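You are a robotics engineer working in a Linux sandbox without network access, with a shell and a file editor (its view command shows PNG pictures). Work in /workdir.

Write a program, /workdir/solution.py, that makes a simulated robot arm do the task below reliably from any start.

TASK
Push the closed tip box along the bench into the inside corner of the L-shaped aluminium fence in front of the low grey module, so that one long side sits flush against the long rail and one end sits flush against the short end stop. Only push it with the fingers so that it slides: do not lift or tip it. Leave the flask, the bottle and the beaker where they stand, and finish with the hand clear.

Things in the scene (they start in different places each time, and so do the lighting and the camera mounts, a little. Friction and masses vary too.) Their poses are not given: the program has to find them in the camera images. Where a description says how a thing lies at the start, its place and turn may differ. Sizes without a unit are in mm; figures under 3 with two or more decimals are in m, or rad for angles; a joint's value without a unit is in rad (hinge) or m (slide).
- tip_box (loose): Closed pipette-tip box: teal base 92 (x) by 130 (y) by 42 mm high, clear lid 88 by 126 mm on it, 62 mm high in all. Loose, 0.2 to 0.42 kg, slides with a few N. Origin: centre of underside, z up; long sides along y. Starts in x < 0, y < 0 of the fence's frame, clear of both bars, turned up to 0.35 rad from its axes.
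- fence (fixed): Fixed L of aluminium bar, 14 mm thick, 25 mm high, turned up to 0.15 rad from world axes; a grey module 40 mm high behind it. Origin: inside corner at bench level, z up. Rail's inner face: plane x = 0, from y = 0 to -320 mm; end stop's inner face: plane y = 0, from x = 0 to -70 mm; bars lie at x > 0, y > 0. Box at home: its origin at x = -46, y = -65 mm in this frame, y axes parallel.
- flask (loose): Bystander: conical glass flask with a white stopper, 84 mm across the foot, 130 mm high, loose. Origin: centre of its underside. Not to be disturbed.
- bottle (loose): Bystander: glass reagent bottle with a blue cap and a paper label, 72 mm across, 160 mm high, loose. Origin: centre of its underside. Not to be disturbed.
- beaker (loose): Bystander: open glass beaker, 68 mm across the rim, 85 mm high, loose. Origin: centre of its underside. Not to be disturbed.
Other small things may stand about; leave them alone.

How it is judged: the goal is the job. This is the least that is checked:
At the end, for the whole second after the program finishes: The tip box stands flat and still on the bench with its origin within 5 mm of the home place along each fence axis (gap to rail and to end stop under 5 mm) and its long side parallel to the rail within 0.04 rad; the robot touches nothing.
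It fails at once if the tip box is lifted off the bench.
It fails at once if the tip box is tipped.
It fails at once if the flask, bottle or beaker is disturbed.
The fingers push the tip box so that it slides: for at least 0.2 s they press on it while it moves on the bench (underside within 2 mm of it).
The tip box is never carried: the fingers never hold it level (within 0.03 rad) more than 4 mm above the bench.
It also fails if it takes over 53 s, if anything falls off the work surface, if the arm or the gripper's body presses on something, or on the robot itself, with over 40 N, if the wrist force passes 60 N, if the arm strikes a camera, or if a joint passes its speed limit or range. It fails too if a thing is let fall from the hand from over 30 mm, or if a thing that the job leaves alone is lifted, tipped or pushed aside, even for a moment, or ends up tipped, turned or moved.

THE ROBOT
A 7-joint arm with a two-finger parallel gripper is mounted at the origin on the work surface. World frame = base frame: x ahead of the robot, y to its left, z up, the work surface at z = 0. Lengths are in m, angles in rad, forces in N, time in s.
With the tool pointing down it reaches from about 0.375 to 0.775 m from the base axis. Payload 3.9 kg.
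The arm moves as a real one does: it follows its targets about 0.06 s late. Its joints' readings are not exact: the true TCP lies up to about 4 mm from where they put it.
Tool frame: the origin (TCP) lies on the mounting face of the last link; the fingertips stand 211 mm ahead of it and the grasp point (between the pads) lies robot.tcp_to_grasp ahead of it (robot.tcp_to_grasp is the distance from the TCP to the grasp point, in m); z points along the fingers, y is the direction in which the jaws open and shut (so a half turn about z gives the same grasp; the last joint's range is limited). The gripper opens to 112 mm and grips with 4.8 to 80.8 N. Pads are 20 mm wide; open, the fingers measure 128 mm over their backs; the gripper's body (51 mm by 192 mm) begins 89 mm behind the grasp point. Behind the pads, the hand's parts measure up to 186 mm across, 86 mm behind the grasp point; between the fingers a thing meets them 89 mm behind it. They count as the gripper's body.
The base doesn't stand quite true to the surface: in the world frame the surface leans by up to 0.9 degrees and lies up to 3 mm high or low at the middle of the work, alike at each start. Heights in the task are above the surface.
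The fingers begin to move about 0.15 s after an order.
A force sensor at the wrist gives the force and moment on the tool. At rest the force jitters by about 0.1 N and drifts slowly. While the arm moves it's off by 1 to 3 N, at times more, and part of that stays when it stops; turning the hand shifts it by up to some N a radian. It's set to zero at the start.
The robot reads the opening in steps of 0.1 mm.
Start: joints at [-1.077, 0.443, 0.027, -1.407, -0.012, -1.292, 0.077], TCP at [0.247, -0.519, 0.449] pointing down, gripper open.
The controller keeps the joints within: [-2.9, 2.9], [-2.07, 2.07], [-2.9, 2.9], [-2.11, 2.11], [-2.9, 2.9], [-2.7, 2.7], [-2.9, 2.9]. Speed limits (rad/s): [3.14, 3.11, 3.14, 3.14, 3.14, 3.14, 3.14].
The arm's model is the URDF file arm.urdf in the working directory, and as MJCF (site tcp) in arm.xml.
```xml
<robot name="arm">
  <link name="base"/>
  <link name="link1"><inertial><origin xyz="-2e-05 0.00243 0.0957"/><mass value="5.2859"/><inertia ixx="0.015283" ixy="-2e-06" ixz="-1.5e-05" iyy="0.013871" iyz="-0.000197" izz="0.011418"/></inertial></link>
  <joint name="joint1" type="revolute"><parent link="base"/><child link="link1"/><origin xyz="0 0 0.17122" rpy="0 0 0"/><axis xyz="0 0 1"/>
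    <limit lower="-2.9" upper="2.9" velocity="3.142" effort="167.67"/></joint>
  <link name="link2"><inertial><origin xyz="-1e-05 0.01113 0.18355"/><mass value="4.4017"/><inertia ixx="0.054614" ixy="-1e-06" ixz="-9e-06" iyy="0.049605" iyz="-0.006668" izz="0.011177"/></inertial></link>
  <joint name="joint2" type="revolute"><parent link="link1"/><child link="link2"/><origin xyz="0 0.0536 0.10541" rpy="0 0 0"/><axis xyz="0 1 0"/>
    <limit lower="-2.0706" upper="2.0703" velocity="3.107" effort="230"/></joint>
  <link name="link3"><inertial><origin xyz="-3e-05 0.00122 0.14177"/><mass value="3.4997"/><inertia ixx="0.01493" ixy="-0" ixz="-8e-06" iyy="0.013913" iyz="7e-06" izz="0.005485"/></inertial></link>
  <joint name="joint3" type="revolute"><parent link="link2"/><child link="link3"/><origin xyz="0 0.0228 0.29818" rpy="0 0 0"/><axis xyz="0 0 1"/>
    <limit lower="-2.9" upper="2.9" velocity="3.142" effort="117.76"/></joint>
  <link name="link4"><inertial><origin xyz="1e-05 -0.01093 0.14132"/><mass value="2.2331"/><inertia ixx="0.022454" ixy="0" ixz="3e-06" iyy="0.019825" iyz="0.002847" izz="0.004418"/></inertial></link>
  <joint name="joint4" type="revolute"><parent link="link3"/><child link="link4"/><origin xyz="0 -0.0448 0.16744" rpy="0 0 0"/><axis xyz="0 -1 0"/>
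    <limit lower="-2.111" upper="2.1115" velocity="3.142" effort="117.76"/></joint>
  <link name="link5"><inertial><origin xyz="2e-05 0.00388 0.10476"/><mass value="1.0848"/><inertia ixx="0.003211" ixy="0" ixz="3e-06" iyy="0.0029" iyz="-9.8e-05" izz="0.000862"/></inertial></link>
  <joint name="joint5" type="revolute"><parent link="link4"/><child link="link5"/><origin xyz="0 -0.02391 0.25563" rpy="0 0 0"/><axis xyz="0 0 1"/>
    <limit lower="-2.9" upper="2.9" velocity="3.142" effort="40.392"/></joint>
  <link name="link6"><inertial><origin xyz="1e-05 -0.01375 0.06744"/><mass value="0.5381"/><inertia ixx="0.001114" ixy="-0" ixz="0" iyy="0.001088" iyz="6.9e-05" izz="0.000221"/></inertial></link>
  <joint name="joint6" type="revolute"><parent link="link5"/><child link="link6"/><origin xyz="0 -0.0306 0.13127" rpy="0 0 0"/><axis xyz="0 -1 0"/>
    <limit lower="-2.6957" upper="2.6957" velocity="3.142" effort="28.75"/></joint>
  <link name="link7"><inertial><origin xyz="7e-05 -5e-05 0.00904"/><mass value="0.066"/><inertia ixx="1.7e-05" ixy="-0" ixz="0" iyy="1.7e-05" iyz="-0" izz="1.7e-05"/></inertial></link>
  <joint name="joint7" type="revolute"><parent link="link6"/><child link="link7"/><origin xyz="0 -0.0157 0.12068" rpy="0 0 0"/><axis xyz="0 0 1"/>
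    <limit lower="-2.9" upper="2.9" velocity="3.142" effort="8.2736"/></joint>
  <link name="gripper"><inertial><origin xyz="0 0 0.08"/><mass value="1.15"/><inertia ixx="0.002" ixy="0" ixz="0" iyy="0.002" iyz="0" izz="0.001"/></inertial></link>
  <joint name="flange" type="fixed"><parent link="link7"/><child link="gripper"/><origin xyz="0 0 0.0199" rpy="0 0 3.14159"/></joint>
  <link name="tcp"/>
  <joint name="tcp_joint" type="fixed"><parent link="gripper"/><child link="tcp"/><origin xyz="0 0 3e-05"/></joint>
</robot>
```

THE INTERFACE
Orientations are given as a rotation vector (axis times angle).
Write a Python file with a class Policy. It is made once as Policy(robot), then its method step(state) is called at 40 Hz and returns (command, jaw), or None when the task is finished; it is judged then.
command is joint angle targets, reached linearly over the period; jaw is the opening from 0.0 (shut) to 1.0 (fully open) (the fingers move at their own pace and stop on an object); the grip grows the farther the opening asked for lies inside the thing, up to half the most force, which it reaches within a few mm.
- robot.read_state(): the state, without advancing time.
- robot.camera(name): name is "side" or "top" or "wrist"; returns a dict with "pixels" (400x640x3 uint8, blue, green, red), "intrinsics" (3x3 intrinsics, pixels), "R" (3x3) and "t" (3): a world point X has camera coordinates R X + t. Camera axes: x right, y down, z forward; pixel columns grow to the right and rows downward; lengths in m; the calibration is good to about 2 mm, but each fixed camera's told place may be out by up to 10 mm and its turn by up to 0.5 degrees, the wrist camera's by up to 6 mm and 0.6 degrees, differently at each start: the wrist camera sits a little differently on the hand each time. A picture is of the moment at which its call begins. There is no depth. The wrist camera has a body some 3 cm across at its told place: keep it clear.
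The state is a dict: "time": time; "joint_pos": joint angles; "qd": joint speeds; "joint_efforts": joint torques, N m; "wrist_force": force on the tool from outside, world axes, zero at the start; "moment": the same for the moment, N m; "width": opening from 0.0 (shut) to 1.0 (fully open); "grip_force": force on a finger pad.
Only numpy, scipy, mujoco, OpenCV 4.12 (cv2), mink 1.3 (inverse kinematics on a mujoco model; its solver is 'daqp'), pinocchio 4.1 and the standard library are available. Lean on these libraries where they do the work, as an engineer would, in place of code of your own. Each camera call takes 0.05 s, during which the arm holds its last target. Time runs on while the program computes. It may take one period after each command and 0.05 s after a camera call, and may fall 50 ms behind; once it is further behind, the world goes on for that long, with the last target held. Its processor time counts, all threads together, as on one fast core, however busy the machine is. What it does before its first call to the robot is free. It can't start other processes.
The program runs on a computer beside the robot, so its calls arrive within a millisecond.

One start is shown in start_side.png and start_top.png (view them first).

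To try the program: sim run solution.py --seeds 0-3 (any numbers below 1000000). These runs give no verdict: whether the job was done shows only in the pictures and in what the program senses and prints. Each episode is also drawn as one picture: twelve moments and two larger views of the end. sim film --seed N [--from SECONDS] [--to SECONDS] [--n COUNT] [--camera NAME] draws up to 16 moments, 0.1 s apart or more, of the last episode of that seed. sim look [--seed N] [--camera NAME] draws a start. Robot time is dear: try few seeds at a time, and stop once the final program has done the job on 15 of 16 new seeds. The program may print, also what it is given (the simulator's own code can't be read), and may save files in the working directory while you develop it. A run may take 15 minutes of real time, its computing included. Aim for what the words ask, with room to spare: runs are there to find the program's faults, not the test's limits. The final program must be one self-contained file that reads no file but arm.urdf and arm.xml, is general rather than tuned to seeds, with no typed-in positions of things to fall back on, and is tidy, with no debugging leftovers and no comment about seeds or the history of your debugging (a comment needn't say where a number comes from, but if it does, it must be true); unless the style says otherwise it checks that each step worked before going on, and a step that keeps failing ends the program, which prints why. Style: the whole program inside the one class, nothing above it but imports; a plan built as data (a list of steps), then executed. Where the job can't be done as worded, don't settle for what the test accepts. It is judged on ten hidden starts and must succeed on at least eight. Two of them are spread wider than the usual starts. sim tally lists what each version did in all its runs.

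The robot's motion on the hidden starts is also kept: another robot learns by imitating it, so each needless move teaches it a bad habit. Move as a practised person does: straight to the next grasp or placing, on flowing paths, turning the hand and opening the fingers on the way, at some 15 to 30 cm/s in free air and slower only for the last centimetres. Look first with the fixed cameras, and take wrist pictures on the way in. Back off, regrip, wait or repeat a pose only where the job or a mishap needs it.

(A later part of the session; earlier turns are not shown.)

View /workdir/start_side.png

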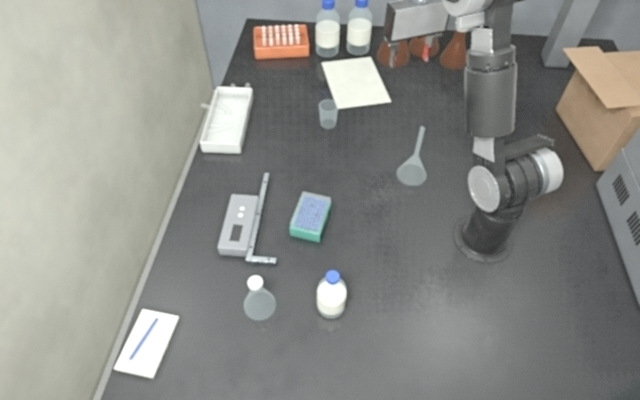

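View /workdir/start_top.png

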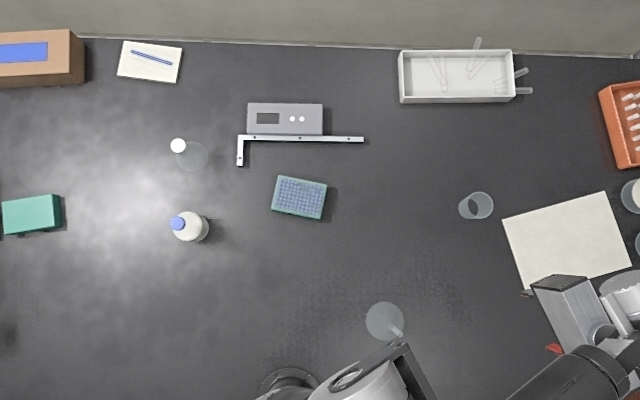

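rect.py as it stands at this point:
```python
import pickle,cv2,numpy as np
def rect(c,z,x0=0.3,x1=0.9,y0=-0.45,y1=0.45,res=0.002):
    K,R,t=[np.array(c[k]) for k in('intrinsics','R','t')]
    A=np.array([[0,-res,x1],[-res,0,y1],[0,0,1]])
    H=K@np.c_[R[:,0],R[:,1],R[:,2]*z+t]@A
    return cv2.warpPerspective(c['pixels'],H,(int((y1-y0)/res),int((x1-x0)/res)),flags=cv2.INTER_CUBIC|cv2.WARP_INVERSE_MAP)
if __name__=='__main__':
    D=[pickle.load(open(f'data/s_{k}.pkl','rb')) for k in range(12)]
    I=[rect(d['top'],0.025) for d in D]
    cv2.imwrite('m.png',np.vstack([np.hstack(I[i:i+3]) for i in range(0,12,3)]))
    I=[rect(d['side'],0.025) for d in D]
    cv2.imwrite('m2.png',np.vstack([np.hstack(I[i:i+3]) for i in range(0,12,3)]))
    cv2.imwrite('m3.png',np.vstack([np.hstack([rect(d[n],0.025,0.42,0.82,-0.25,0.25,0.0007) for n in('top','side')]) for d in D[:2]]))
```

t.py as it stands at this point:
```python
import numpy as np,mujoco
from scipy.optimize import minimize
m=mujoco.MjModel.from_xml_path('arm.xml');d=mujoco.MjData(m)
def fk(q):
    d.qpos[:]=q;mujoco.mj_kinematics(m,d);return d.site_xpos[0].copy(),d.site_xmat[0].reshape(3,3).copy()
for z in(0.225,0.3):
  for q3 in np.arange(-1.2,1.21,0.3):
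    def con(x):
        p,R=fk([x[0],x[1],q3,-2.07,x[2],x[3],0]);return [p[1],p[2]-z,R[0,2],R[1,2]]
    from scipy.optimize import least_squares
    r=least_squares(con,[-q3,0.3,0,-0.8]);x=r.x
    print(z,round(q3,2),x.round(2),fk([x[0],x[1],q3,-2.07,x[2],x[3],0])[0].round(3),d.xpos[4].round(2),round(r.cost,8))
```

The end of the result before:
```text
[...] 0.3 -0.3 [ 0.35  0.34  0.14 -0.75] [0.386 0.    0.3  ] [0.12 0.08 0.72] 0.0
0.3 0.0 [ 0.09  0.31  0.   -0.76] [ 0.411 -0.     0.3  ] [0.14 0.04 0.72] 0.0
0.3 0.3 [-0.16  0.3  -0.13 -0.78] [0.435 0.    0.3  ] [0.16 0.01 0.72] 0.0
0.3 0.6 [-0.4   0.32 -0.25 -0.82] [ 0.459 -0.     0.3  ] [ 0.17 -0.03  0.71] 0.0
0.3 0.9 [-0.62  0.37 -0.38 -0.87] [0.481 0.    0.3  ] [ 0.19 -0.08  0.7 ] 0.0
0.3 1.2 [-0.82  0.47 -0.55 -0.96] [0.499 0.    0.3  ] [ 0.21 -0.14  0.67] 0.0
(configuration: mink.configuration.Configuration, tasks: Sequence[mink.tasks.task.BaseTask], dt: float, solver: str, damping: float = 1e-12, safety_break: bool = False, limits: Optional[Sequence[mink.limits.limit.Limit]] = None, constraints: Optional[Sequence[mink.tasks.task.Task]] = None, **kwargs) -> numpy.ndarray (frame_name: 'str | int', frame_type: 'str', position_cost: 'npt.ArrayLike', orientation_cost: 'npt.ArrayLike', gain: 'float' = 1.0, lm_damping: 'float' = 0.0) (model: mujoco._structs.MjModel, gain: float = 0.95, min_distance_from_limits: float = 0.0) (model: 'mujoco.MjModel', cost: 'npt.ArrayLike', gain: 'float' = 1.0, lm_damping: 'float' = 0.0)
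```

```bash
cd /workdir; cat > t.py <<'E'
import pickle,cv2,numpy as np
from rect import rect
D=[pickle.load(open(f'data/s_{k}.pkl','rb')) for k in range(12)]
out=[]
for d in D[:8]:
    im=rect(d['top'],0.042,0.25,0.85,-0.5,0.45).astype(np.float32)
    b,g,r=cv2.split(cv2.GaussianBlur(im,(0,0),1))
    s=b+g+r+60
    out.append(np.hstack([np.clip((np.maximum(b,g)-r)/s*1500,0,255),np.clip((g-r)/s*1500,0,255),np.clip((b-g)/s*1500,0,255)]))
cv2.imwrite('m.png',np.vstack([out[i] for i in (0,1,6,7)]).astype(np.uint8))
# finger pads
for d in D:
    im=d['wrist']['pixels'].astype(np.float32);b,g,r=cv2.split(im)
    m=((r-g)/(r+g+20)>0.2).astype(np.uint8);m[:190]=0;m[275:]=0
    n,l,st,c=cv2.connectedComponentsWithStats(m)
    res=[]
    for i in sorted(np.argsort(-st[1:,4])[:2]+1,key=lambda i:c[i,0]):
        res.append(st[i].tolist())
    print(res)
E
python t.py
```

View /workdir/m.png

```text
[[245, 219, 34, 55, 919], [436, 218, 53, 57, 1640]]
[[252, 223, 29, 52, 743], [437, 224, 53, 51, 1481]]
[[248, 224, 26, 51, 654], [431, 221, 52, 54, 1454]]
[[252, 224, 29, 51, 759], [439, 222, 56, 53, 1590]]
[[254, 211, 28, 44, 680], [438, 211, 53, 48, 1383]]
[[250, 215, 31, 46, 700], [435, 214, 43, 46, 979]]
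[[257, 220, 24, 55, 688], [442, 219, 53, 56, 1567]]
[[244, 220, 33, 53, 862], [435, 219, 54, 56, 1555]]
[[261, 220, 22, 54, 501], [441, 218, 52, 57, 1583]]
[[245, 222, 32, 53, 779], [435, 220, 51, 55, 1421]]
[[244, 223, 31, 52, 820], [429, 220, 55, 55, 1599]]
[[256, 223, 27, 52, 699], [438, 224, 53, 51, 1436]]
```

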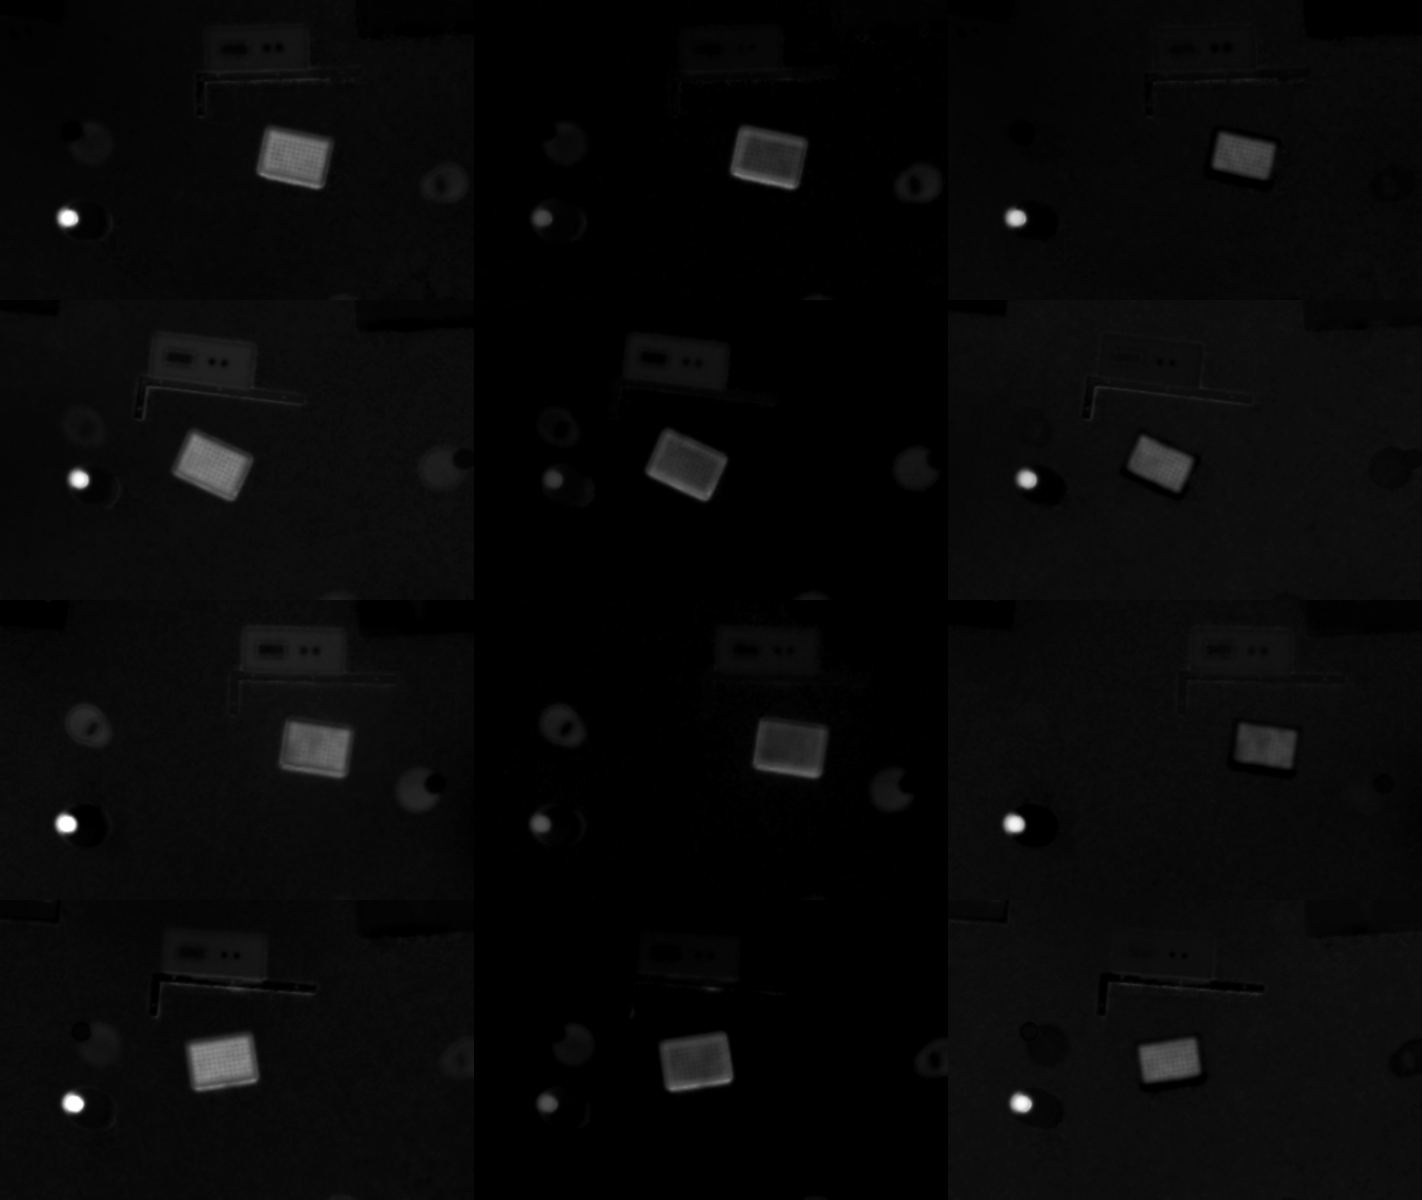

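```bash
cd /workdir; cat > solution.py <<'E'
import cv2
import mink
import mujoco
import numpy as np
from scipy.optimize import least_squares
from scipy.spatial.transform import Rotation


class Policy:
    """Pushes the tip box into the corner of the fence in one diagonal stroke.

    The open fingers straddle the box's near corner, one behind the long side
    and one behind the end, so the box can be steered without being gripped.

    Poses on the bench are (x, y, yaw). The hand's reference is a vector of
    x, y, yaw (the pose of a box lying against both fingers), fingertip height,
    lean and elbow swivel. It moves as a sum of smooth, overlapping strokes.
    """

    class Failed(Exception):
        """A step did not work."""

    DT = 0.025
    X, Y, YAW, HEIGHT, LEAN, SWIVEL = range(6)

    # The things.
    BOX_HALF = np.array([0.046, 0.065])
    BOX_BASE_HEIGHT = 0.042
    HOME = np.array([-0.046, -0.065, 0.0])
    BAR, BAR_HEIGHT, RAIL, STOP = 0.014, 0.025, 0.320, 0.070
    RAIL_FREE = 0.090                 # length of rail with no module behind it

    # The hand.
    TIP, OPENING, PAD_HALF = 0.211, 0.112, 0.010
    BODY_HALF = np.array([0.0255, 0.096])
    ELBOW_LIMIT = -2.03

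    # The motion.
    CRADLE_ANGLES = (0.62, 0.72, 0.82, 0.90, 0.50)  # hand's heading on the box
    TRAVEL_HEIGHT, LOOK_HEIGHT, PUSH_HEIGHT = 0.21, 0.17, 0.015
    PUSH_LEAN = 0.04                  # fingertips lead, so they touch low down
    STANDOFF, SEAT_GAP = 0.010, 0.007
    AIR_SPEED, PUSH_SPEED, SEAT_SPEED = 0.28, 0.10, 0.015
    SEAT_FORCE, BLOCKED_FORCE = 7.0, 18.0
    GAP_TOLERANCE, YAW_TOLERANCE = 0.003, 0.025
    TRIES = 3

    def __init__(self, robot):
        self.robot = robot
        self.model = mujoco.MjModel.from_xml_path("arm.xml")
        self.config = mink.Configuration(self.model)
        self.tool_task = mink.FrameTask("tcp", "site", 1.0, 0.5)
        self.elbow_task = mink.PostureTask(self.model, cost=[0, 0, 0.1, 0, 0, 0, 0])
        self.limits = [mink.ConfigurationLimit(self.model, min_distance_from_limits=0.02)]
        self.clock = 0.0
        self.strokes = []
        self.plan = [("survey", self.survey), ("reach", self.reach), ("aim", self.aim)]
        self.runner = self.execute()

    def step(self, state):
        self.state = state
        command = next(self.runner, None)
        return None if command is None else (command, 1.0)

    def execute(self):
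        for name, action in self.plan:
            yield from action()

    def survey(self):
        top, side = self.robot.camera("top"), self.robot.camera("side")
        self.box = self.find_box(top)
        self.fence, score = self.find_fence(top, self.box)
        print(self.box, self.fence, score)
        self.cradle_angle = self.CRADLE_ANGLES[0]
        self.q = np.array(self.state["joint_pos"])
        self.swivel = self.choose_swivel(self.compose(self.box, [-self.STANDOFF, -self.STANDOFF, 0]))
        self.base = self.reference_of(self.q)
        yield self.q

    def reach(self):
        goal = np.r_[self.compose(self.box, [-self.STANDOFF, -self.STANDOFF, 0]),
                     self.LOOK_HEIGHT, self.PUSH_LEAN, self.swivel]
        change = goal - self.goal()
        duration = self.stroke(change, self.AIR_SPEED, 0.6)
        yield from self.follow(duration + 0.1)

    def aim(self):
        self.robot.camera("wrist")
        yield self.q

    # ---------------------------------------------------------------- motion

    def stroke(self, change, speed, ramp):
        duration = max(np.linalg.norm(change[[0, 1, 3]]) / speed, ramp) + ramp
        self.strokes.append((self.clock, duration, ramp, change))
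        return duration

    @staticmethod
    def progress(time, duration, ramp):
        """Share of a stroke done: steady speed between two cosine ramps."""
        def ramped(t):
            u = np.clip(t, 0, ramp)
            return (u - ramp / np.pi * np.sin(np.pi * u / ramp)) / 2 + max(t - ramp, 0)
        return (ramped(time) - ramped(time - duration + ramp)) / (duration - ramp)

    def reference(self):
        return self.base + sum(self.progress(self.clock - start, duration, ramp) * change
                               for start, duration, ramp, change in self.strokes)

    def goal(self):
        return self.base + sum(stroke[-1] for stroke in self.strokes)

    def follow(self, duration):
        for _ in range(round(duration / self.DT)):
            self.clock += self.DT
            self.q = self.solve_ik(self.reference(), self.q, 3)
            yield self.q

    def cradle(self):
        a = self.cradle_angle
        between = -self.BOX_HALF + self.OPENING / 2 * np.array([np.sin(a), np.cos(a)])
        return np.r_[between - self.PAD_HALF * np.array([np.cos(a), np.sin(a)]), a]

    def tool_pose(self, reference):
        x, y, yaw = self.compose(reference[:3], self.cradle())
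        turn = Rotation.from_euler("ZYX", [yaw, -reference[self.LEAN], np.pi]).as_matrix()
        place = np.array([x, y, reference[self.HEIGHT]]) - self.TIP * turn[:, 2]
        return mink.SE3.from_rotation_and_translation(mink.SO3.from_matrix(turn), place)

    def tool_frame(self, q):
        self.config.update(q)
        pose = self.config.get_transform_frame_to_world("tcp", "site")
        return pose.rotation().as_matrix(), pose.translation()

    def reference_of(self, q):
        turn, place = self.tool_frame(q)
        tips = place + self.TIP * turn[:, 2]
        hand = np.r_[tips[:2], np.arctan2(turn[1, 0], turn[0, 0])]
        return np.r_[self.compose(hand, self.relative(self.cradle(), np.zeros(3))),
                     tips[2], np.arcsin(turn[2, 0]), q[2]]

    def solve_ik(self, reference, q, iterations):
        self.config.update(q)
        self.tool_task.set_target(self.tool_pose(reference))
        self.elbow_task.set_target(np.full(7, reference[self.SWIVEL]))
        for _ in range(iterations):
            change = mink.solve_ik(self.config, [self.tool_task, self.elbow_task], 1.0, "daqp",
                                   damping=1e-5, limits=self.limits)
            self.config.integrate_inplace(change / max(1, np.abs(change).max() / 0.3), 1.0)
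        return self.config.q.copy()

    def choose_swivel(self, pose):
        q = self.q
        for swivel in np.arange(0, -1.3, -0.1):
            reference = np.r_[pose, self.PUSH_HEIGHT, self.PUSH_LEAN, swivel]
            q = self.solve_ik(reference, q, 15 if swivel == 0 else 4)
            if q[3] > self.ELBOW_LIMIT:
                break
        return swivel

    @staticmethod
    def rotation(yaw):
        return np.array([[np.cos(yaw), -np.sin(yaw)], [np.sin(yaw), np.cos(yaw)]])

    def compose(self, frame, pose):
        return np.r_[frame[:2] + self.rotation(frame[2]) @ pose[:2], frame[2] + pose[2]]

    def relative(self, frame, pose):
        return np.r_[self.rotation(-frame[2]) @ (pose[:2] - frame[:2]), pose[2] - frame[2]]

    # ---------------------------------------------------------------- vision

    @staticmethod
    def plan_view(view, height, low, high, cell):
        """The picture redrawn on a level plane; rows run along x, columns along y."""
        turn, shift = view["R"], view["t"]
        plane = np.c_[turn[:, :2], turn[:, 2] * height + shift]
        cells = np.array([[0, cell, low[0]], [cell, 0, low[1]], [0, 0, 1]])
        rows, columns = np.round((np.array(high) - low) / cell).astype(int)
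        return cv2.warpPerspective(view["pixels"], view["intrinsics"] @ plane @ cells,
                                   (columns, rows), flags=cv2.INTER_LINEAR | cv2.WARP_INVERSE_MAP)

    def find_box(self, view, low=(0.25, -0.55), high=(0.85, 0.55)):
        cell = 0.002
        image = cv2.GaussianBlur(self.plan_view(view, self.BOX_BASE_HEIGHT, low, high, cell), (0, 0), 1)
        blue, green, red = cv2.split(image.astype(np.float32))
        total = blue + green + red + 60
        coloured = ((np.maximum(blue, green) - red) / total > 0.045).astype(np.uint8)
        coloured = cv2.morphologyEx(coloured, cv2.MORPH_OPEN, np.ones((5, 5)))
        count, labels, stats, _ = cv2.connectedComponentsWithStats(coloured)
        for label in range(1, count):
            if not 0.6 < stats[label, 4] * cell ** 2 / (4 * self.BOX_HALF.prod()) < 1.7:
                continue
            blob = labels == label
            if np.mean((blue - green)[blob] / total[blob] > 0.025) < 0.25:
                continue
            centre, size, angle = cv2.minAreaRect(np.argwhere(blob).astype(np.float32))
            yaw = np.radians(angle) + (np.pi / 2 if size[0] > size[1] else 0)
            return np.r_[low + cell * np.array(centre), (yaw + np.pi / 2) % np.pi - np.pi / 2]
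        raise self.Failed("the tip box is not to be seen")

    def fence_outline(self, spacing):
        bar, rail, stop = self.BAR, self.RAIL, self.STOP
        edges = [((0, -rail), (0, 0), (-1, 0)), ((bar, -rail), (bar, self.RAIL_FREE - rail), (1, 0)),
                 ((0, -rail), (bar, -rail), (0, -1)), ((-stop, 0), (0, 0), (0, -1)),
                 ((-stop, bar), (bar, bar), (0, 1)), ((-stop, 0), (-stop, bar), (-1, 0))]
        return self.outline(edges, spacing)

    @staticmethod
    def outline(edges, spacing):
        points, normals = [], []
        for start, end, normal in edges:
            count = max(1, round(np.linalg.norm(np.subtract(end, start)) / spacing))
            points.extend(np.linspace(start, end, 2 * count + 1)[1::2])
            normals.extend([normal] * count)
        return np.array(points), np.array(normals, float)

    def find_fence(self, view, box):
        cell, span, margin = 0.0025, 150, 140
        low = box[:2] - margin * cell
        image = self.plan_view(view, self.BAR_HEIGHT, low, low + (span + 2 * margin) * cell, cell)
        light = np.log(cv2.cvtColor(image, cv2.COLOR_BGR2GRAY).astype(np.float32) + 20)
        drop = [np.tanh(-cv2.Sobel(light, -1, dx, 1 - dx, scale=0.25) / 0.15) for dx in (0, 1)]
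        points, normals = self.fence_outline(0.012)
        best = (-1, None)
        for yaw in np.arange(-0.3, 0.31, 0.02):
            score = np.zeros((span, span), np.float32)
            cells = np.round(points @ self.rotation(yaw).T / cell).astype(int) + margin
            for (i, j), normal in zip(cells, normals):
                score += int(normal.sum()) * drop[int(normal[1] != 0)][i:i + span, j:j + span]
            peak = np.unravel_index(score.argmax(), score.shape)
            if score[peak] / len(points) > best[0]:
                best = (score[peak] / len(points), np.r_[box[:2] + cell * np.array(peak), yaw])
        return best[1], best[0]
E
cat > hook.py <<'E'

import pickle as _p, time as _t, os as _o
_P=Policy
class _R:
    def __init__(s,r): s.r=r; s.pics=[]
    def camera(s,n):
        st=s.r.read_state(); c=s.r.camera(n); s.pics.append((n,c,st)); return c
    def __getattr__(s,k): return getattr(s.r,k)
class Policy(_P):
    def __init__(s,r):
        s.rr=_R(r); s.log=[]; super().__init__(s.rr)
    def step(s,st):
        t=_t.process_time(); c=super().step(st); t=_t.process_time()-t
        s.log.append(dict(st,cmd=None if c is None else np.array(c[0]),cpu=t,ref=s.reference() if hasattr(s,'base') else None,phase=getattr(s,'phase','')))
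        if c is None:
            top=s.rr.pics[0][1]; key=int(abs(top['t'][0])*1e5)
            _p.dump(dict(pics=s.rr.pics,log=s.log,**{k:getattr(s,k,None) for k in('box','fence','swivel','mount')}),open(f'/workdir/data/r_{key}.pkl','wb')); print('saved',key)
        return c
E
cat > t.py <<'E'
import pickle,cv2,numpy as np,time
from solution import Policy
P=Policy(None)
for k in range(12):
    d=pickle.load(open(f'data/s_{k}.pkl','rb'))
    t=time.process_time();b=P.find_box(d['top']);f,s=P.find_fence(d['top'],b);t=time.process_time()-t
    f2,s2=P.find_fence(d['side'],b)
    P.q=d['state']['joint_pos'];P.cradle_angle=.62
    t2=time.process_time();sw=P.choose_swivel(P.compose(b,[-.01,-.01,0]));t2=time.process_time()-t2
    print(k,int(abs(d['top']['t'][0])*1e5),b.round(3),f.round(3),round(s,2),(f2-f).round(3),round(s2,2),P.relative(f,b).round(3),round(sw,1),round(t,3),round(t2,3))
E
python t.py
```

```text
0 6008 [ 0.532 -0.136 -0.221] [0.697 0.046 0.02 ] 1.0 [-0.005  0.003  0.02 ] 0.95 [-0.169 -0.179 -0.241] 0.0 0.08 0.006
1 7703 [ 0.517  0.025 -0.432] [ 0.689  0.163 -0.12 ] 1.0 [-0.002  0.012  0.02 ] 0.97 [-0.155 -0.157 -0.312] 0.0 0.078 0.004
2 4245 [0.467 0.065 0.064] [0.6  0.27 0.14] 1.0 [ 0.002 -0.013  0.   ] 0.99 [-0.16  -0.185 -0.076] -0.2 0.07 0.007
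3 6684 [0.51  0.063 0.   ] [ 0.672  0.183 -0.14 ] 1.0 [-0.015  0.008  0.   ] 0.98 [-0.144 -0.142  0.14 ] 0.0 0.078 0.006
4 5930 [ 0.451 -0.086 -0.392] [ 0.628  0.084 -0.06 ] 1.0 [0.003 0.005 0.   ] 0.97 [-0.167 -0.18  -0.332] -0.4 0.081 0.01
5 5604 [ 0.522 -0.075 -0.356] [ 0.699  0.09  -0.14 ] 1.0 [0.002 0.01  0.02 ] 0.98 [-0.153 -0.188 -0.216] 0.0 0.065 0.004
6 8224 [ 0.55  -0.183 -0.13 ] [ 0.697 -0.023 -0.02 ] 0.96 [0.003 0.003 0.   ] 0.96 [-0.144 -0.163 -0.11 ] 0.0 0.062 0.005
7 6385 [0.524 0.005 0.151] [ 0.694  0.137 -0.06 ] 1.0 [0.002 0.008 0.   ] 0.98 [-0.162 -0.142  0.211] 0.0 0.069 0.005
8 4801 [ 0.503 -0.182  0.369] [ 0.643 -0.037  0.08 ] 1.0 [-0.015  0.02   0.02 ] 0.94 [-0.151 -0.133  0.289] 0.0 0.071 0.006
9 9249 [ 0.522 -0.022  0.   ] [0.652 0.176 0.08 ] 1.0 [-0.012 -0.005  0.02 ] 0.89 [-0.145 -0.186 -0.08 ] 0.0 0.067 0.006
10 8571 [ 0.489 -0.184  0.124] [ 0.664  0.004 -0.1  ] 1.0 [-0.003  0.018  0.   ] 0.96 [-0.155 -0.204  0.224] 0.0 0.074 0.003
11 4726 [ 0.417  0.048 -0.391] [ 0.599  0.163 -0.14 ] 1.0 [0.018 0.    0.02 ] 0.97 [-0.165 -0.139 -0.251] -1.1 0.069 0.014
```

```bash
cd /workdir; cat solution.py hook.py > dev.py; sim run dev.py --seeds 0-2; sim run dev.py --seeds 11; ls data pics
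```

```text
seed 0: ran (4.5 s)
  peaks (forces smoothed over 0.04 s; joint_speed as a share of its limit): {'wrist_N': 0.92, 'joint_speed': 0.2}
  printed:
    [0.51  0.063 0.   ] [ 0.6725  0.183  -0.14  ] 0.99900717
    saved 6684
seed 1: ran (4.45 s)
  peaks (forces smoothed over 0.04 s; joint_speed as a share of its limit): {'wrist_N': 0.87, 'joint_speed': 0.23}
  printed:
    [0.46710776 0.06532947 0.06442685] [0.59960776 0.27032947 0.14      ] 0.99925447
    saved 4245
seed 2: ran (4.4 s)
  peaks (forces smoothed over 0.04 s; joint_speed as a share of its limit): {'wrist_N': 0.94, 'joint_speed': 0.2}
  printed:
    [ 0.51652197  0.02529755 -0.43240788] [ 0.68902197  0.16279755 -0.12      ] 0.997814
    saved 7703
seed 0 drawn, picture: /workdir/pics/film_15_0.png
seed 1 drawn, picture: /workdir/pics/film_15_1.png
seed 2 drawn, picture: /workdir/pics/film_15_2.png
3 run
seed 11: ran (4.38 s)
  peaks (forces smoothed over 0.04 s; joint_speed as a share of its limit): {'wrist_N': 0.88, 'joint_speed': 0.38}
  printed:
    [ 0.41686096  0.0482337  -0.39060704] [ 0.59936096  0.1632337  -0.14      ] 0.9988261
    saved 4726
seed 11 drawn, picture: /workdir/pics/film_16_11.png
1 run
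data:
r_4245.pkl
r_4726.pkl
r_6684.pkl
r_7703.pkl
s_0.pkl
s_1.pkl
s_10.pkl
s_11.pkl
s_2.pkl
s_3.pkl
s_4.pkl
s_5.pkl
s_6.pkl
s_7.pkl
s_8.pkl
s_9.pkl

pics:
film_15_0.png
film_15_1.png
film_15_2.png
film_16_11.png
look_1.png
look_2.png
look_3.png
look_4.png
look_5.png
look_6.png
look_7.png
```

```bash
cd /workdir; cat > t.py <<'E'
import pickle,cv2,numpy as np,glob
I=[]
for f in sorted(glob.glob('data/r_*')):
    d=pickle.load(open(f,'rb'));I.append(cv2.resize(d['pics'][-1][1]['pixels'][:300,60:620],None,fx=1.7,fy=1.7,interpolation=cv2.INTER_CUBIC))
    print([ (round(l['time'],3),round(l['cpu'],3)) for l in d['log'][:4]+d['log'][-3:]], np.mean([l['cpu'] for l in d['log'][2:]]))
cv2.imwrite('m.png',np.vstack([np.hstack(I[:2]),np.hstack(I[2:])]))
E
python t.py
```

View /workdir/m.png

View /workdir/pics/film_16_11.png

```text
[(0.0, 0.11), (0.125, 0.0), (0.15, 0.0), (0.175, 0.0), (3.05, 0.001), (3.075, 0.006), (3.15, 0.0)] 0.0004812096218487403
[(0.0, 0.117), (0.125, 0.003), (0.15, 0.0), (0.175, 0.0), (2.975, 0.0), (3.0, 0.007), (3.075, 0.0)] 0.0004761342931034445
[(0.0, 0.139), (0.125, 0.002), (0.15, 0.0), (0.175, 0.0), (3.1, 0.001), (3.125, 0.006), (3.2, 0.0)] 0.0004831220826446347
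[(0.0, 0.163), (0.125, 0.0), (0.15, 0.0), (0.175, 0.001), (3.0, 0.001), (3.025, 0.009), (3.1, 0.0)] 0.00041483227350426607
```

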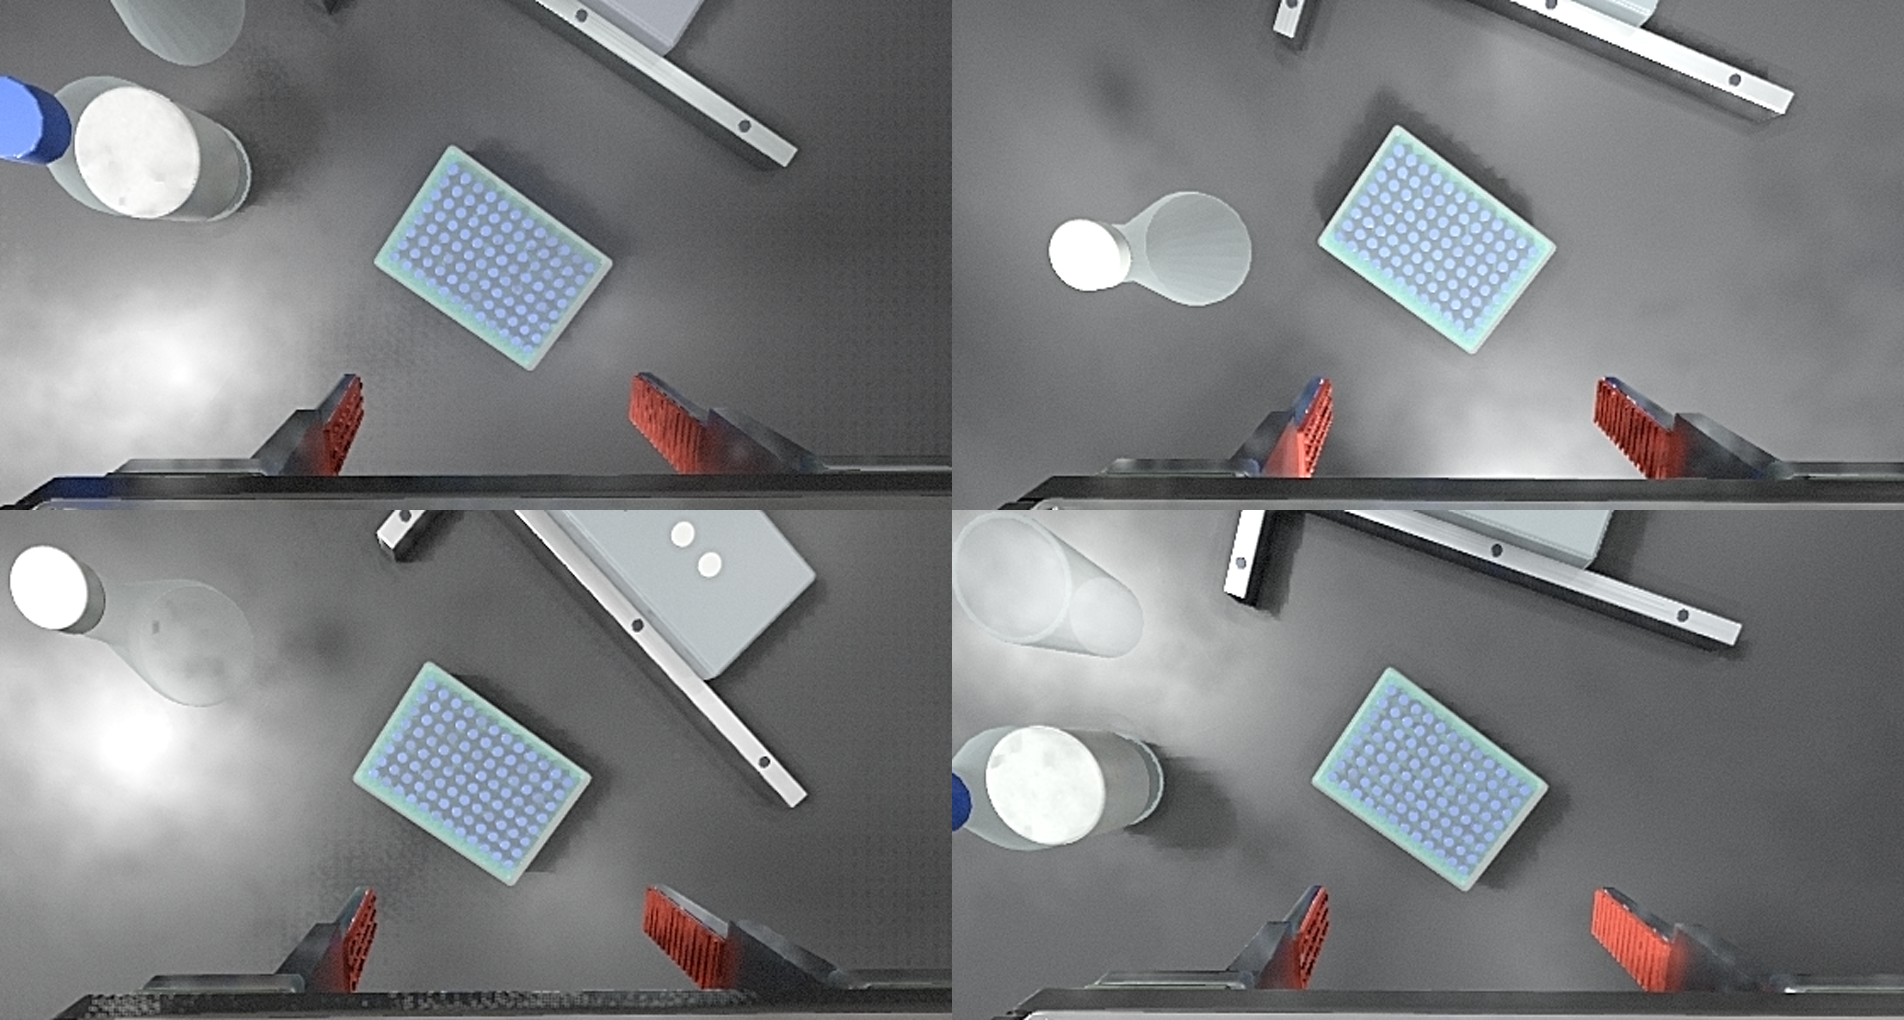

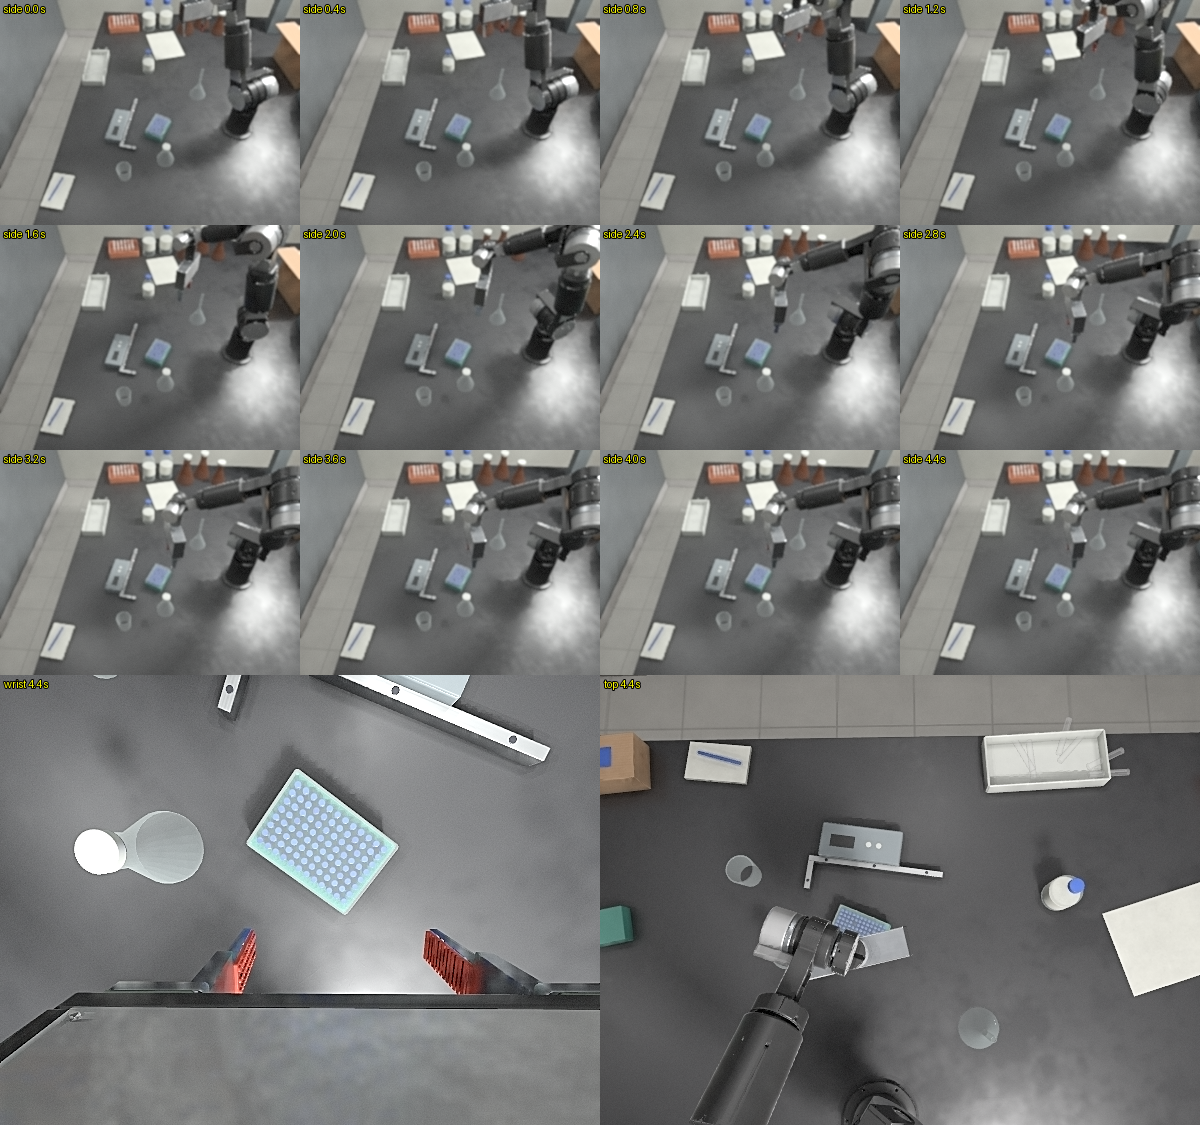

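```bash
cd /workdir; mkdir -p looks; time (for s in $(seq 100 199); do p=$(sim look --seed $s --camera top | awk '{print $2}'); mv $p looks/$s.png; done)
cat > t2.py <<'E'
import pickle,cv2,numpy as np,glob
from solution import Policy
P=Policy(None)
D=[pickle.load(open(f'data/s_{k}.pkl','rb'))['top'] for k in range(12)]
from scipy.spatial.transform import Rotation as Ro
R=Ro.from_matrix([d['R'] for d in D]).mean().as_matrix();C=np.mean([-d['R'].T@d['t'] for d in D],0)
rows=[];crops=[]
for f in sorted(glob.glob('looks/*.png')):
    v=dict(pixels=cv2.imread(f),R=R,t=-R@C,intrinsics=D[0]['intrinsics'])
    try: b=P.find_box(v)
    except Exception as e: print(f,e);continue
    fe,s=P.find_fence(v,b)
    im=P.plan_view(v,0.15,(0.2,-0.7),(0.9,0.6),0.002).astype(np.float32);B,G,Rr=cv2.split(im)
    m=((B-G)/(B+G+Rr+60)>0.1).astype(np.uint8);n,l,st,c=cv2.connectedComponentsWithStats(m)
    caps=[P.relative(b,np.r_[0.2+c[i,1]*.002,-0.7+c[i,0]*.002,0])[:2] for i in range(1,n) if 120<st[i,4]<500 and max(st[i,2:4])<28]
    cap=min(caps,key=np.linalg.norm) if caps else np.array([9,9])
    rows.append(np.r_[int(f[6:9]),b,fe,P.relative(fe,b),s,cap,np.linalg.norm(cap)])
rows=np.array(rows);np.set_printoptions(precision=3,suppress=True,linewidth=200)
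print(rows.min(0));print(rows.max(0))
for col,sg in((-1,1),(10,1),(1,1),(8,-1),(4,-1)):print(col);print(rows[np.argsort(sg*rows[:,col])[:6]])
E
python t2.py
```

```text
looks/103.png the tip box is not to be seen
looks/150.png the tip box is not to be seen
[100.      0.412  -0.246  -0.437   0.556  -0.066  -0.14   -0.174  -0.22   -0.357   0.967  -0.291  -0.497   0.218]
[199.      0.6     0.067   0.454   0.745   0.207   0.18   -0.139  -0.126   0.352   1.      9.      9.     12.728]
-1
[[125.      0.48    0.058   0.197   0.655   0.203  -0.06   -0.166  -0.155   0.257   0.999  -0.018   0.217   0.218]
 [130.      0.442  -0.204  -0.022   0.592  -0.034  -0.04   -0.143  -0.176   0.018   0.988   0.042  -0.214   0.218]
 [165.      0.58   -0.228   0.454   0.7    -0.008   0.12   -0.145  -0.204   0.334   0.996  -0.14   -0.171   0.221]
 [129.      0.541  -0.201   0.049   0.666  -0.038   0.16   -0.149  -0.141  -0.111   0.982  -0.065  -0.224   0.233]
 [135.      0.508  -0.172   0.161   0.633   0.051   0.18   -0.163  -0.197  -0.019   0.998  -0.074  -0.234   0.245]
 [134.      0.535   0.04    0.221   0.68    0.207   0.1    -0.161  -0.152   0.121   0.998   0.111   0.234   0.259]]
10
[[190.      0.54   -0.088  -0.213   0.69    0.06    0.04   -0.156  -0.141  -0.253   0.967  -0.19    0.341   0.391]
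 [114.      0.519  -0.124   0.048   0.664   0.046   0.06   -0.155  -0.161  -0.012   0.97   -0.042  -0.349   0.351]
 [124.      0.531  -0.12    0.153   0.671   0.03    0.1    -0.154  -0.135   0.053   0.971  -0.006  -0.324   0.324]
 [132.      0.51   -0.059   0.446   0.63    0.126   0.14   -0.145  -0.166   0.306   0.972   9.      9.     12.728]
 [140.      0.498  -0.079  -0.284   0.663   0.081  -0.06   -0.155  -0.17   -0.224   0.974  -0.018   0.417   0.417]
 [108.      0.52   -0.16    0.214   0.7     0.045  -0.06   -0.167  -0.215   0.274   0.974  -0.023   0.414   0.415]]
1
[[167.      0.412  -0.025   0.111   0.572   0.15   -0.08   -0.146  -0.187   0.191   0.987   9.      9.     12.728]
 [182.      0.421  -0.01   -0.215   0.573   0.18   -0.04   -0.145  -0.196  -0.175   0.99   -0.089   0.267   0.281]
 [180.      0.426  -0.129   0.25    0.601   0.034  -0.06   -0.165  -0.173   0.31    0.979  -0.021  -0.277   0.278]
 [117.      0.428  -0.082  -0.115   0.583   0.108  -0.02   -0.151  -0.193  -0.095   0.998   0.022  -0.434   0.435]
 [168.      0.429  -0.126   0.021   0.557   0.072   0.1    -0.147  -0.184  -0.079   0.997  -0.049  -0.416   0.419]
 [184.      0.431  -0.177   0.      0.556   0.03    0.1    -0.145  -0.194  -0.1     0.999   0.07    0.417   0.422]]
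8
[[164.      0.446  -0.163  -0.437   0.621  -0.05   -0.08   -0.165  -0.126  -0.357   0.983  -0.061   0.441   0.446]
 [199.      0.472  -0.146  -0.437   0.642  -0.036  -0.12   -0.156  -0.13   -0.317   0.978  -0.183   0.307   0.357]
 [131.      0.504  -0.084  -0.061   0.684   0.028  -0.1    -0.168  -0.13    0.039   0.999   0.045  -0.408   0.41 ]
 [170.      0.47   -0.047  -0.175   0.615   0.105   0.14   -0.165  -0.131  -0.315   0.997   0.057  -0.497   0.5  ]
 [113.      0.512  -0.074  -0.172   0.662   0.063   0.04   -0.155  -0.131  -0.212   0.979   0.024   0.384   0.385]
 [153.      0.543  -0.079   0.157   0.688   0.068   0.1    -0.159  -0.132   0.057   0.999   0.15    0.299   0.334]]
4
[[181.      0.6    -0.14    0.      0.745   0.032   0.02   -0.148  -0.17   -0.02    0.99   -0.046  -0.279   0.283]
 [175.      0.54   -0.135  -0.288   0.727   0.035  -0.1    -0.17   -0.188  -0.188   0.996   0.103  -0.257   0.277]
 [104.      0.534  -0.084  -0.172   0.711   0.051  -0.1    -0.163  -0.152  -0.072   0.985   0.069  -0.306   0.313]
 [186.      0.565  -0.046   0.055   0.71    0.097   0.06   -0.153  -0.134  -0.005   0.999  -0.128   0.351   0.373]
 [187.      0.557  -0.203  -0.291   0.709  -0.041  -0.02   -0.149  -0.166  -0.271   0.978  -0.291   0.435   0.524]
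 [163.      0.568  -0.184  -0.178   0.708   0.004   0.14   -0.165  -0.166  -0.318   0.989   0.008  -0.306   0.306]]

real	6m18.231s
user	0m4.938s
sys	0m1.490s
```

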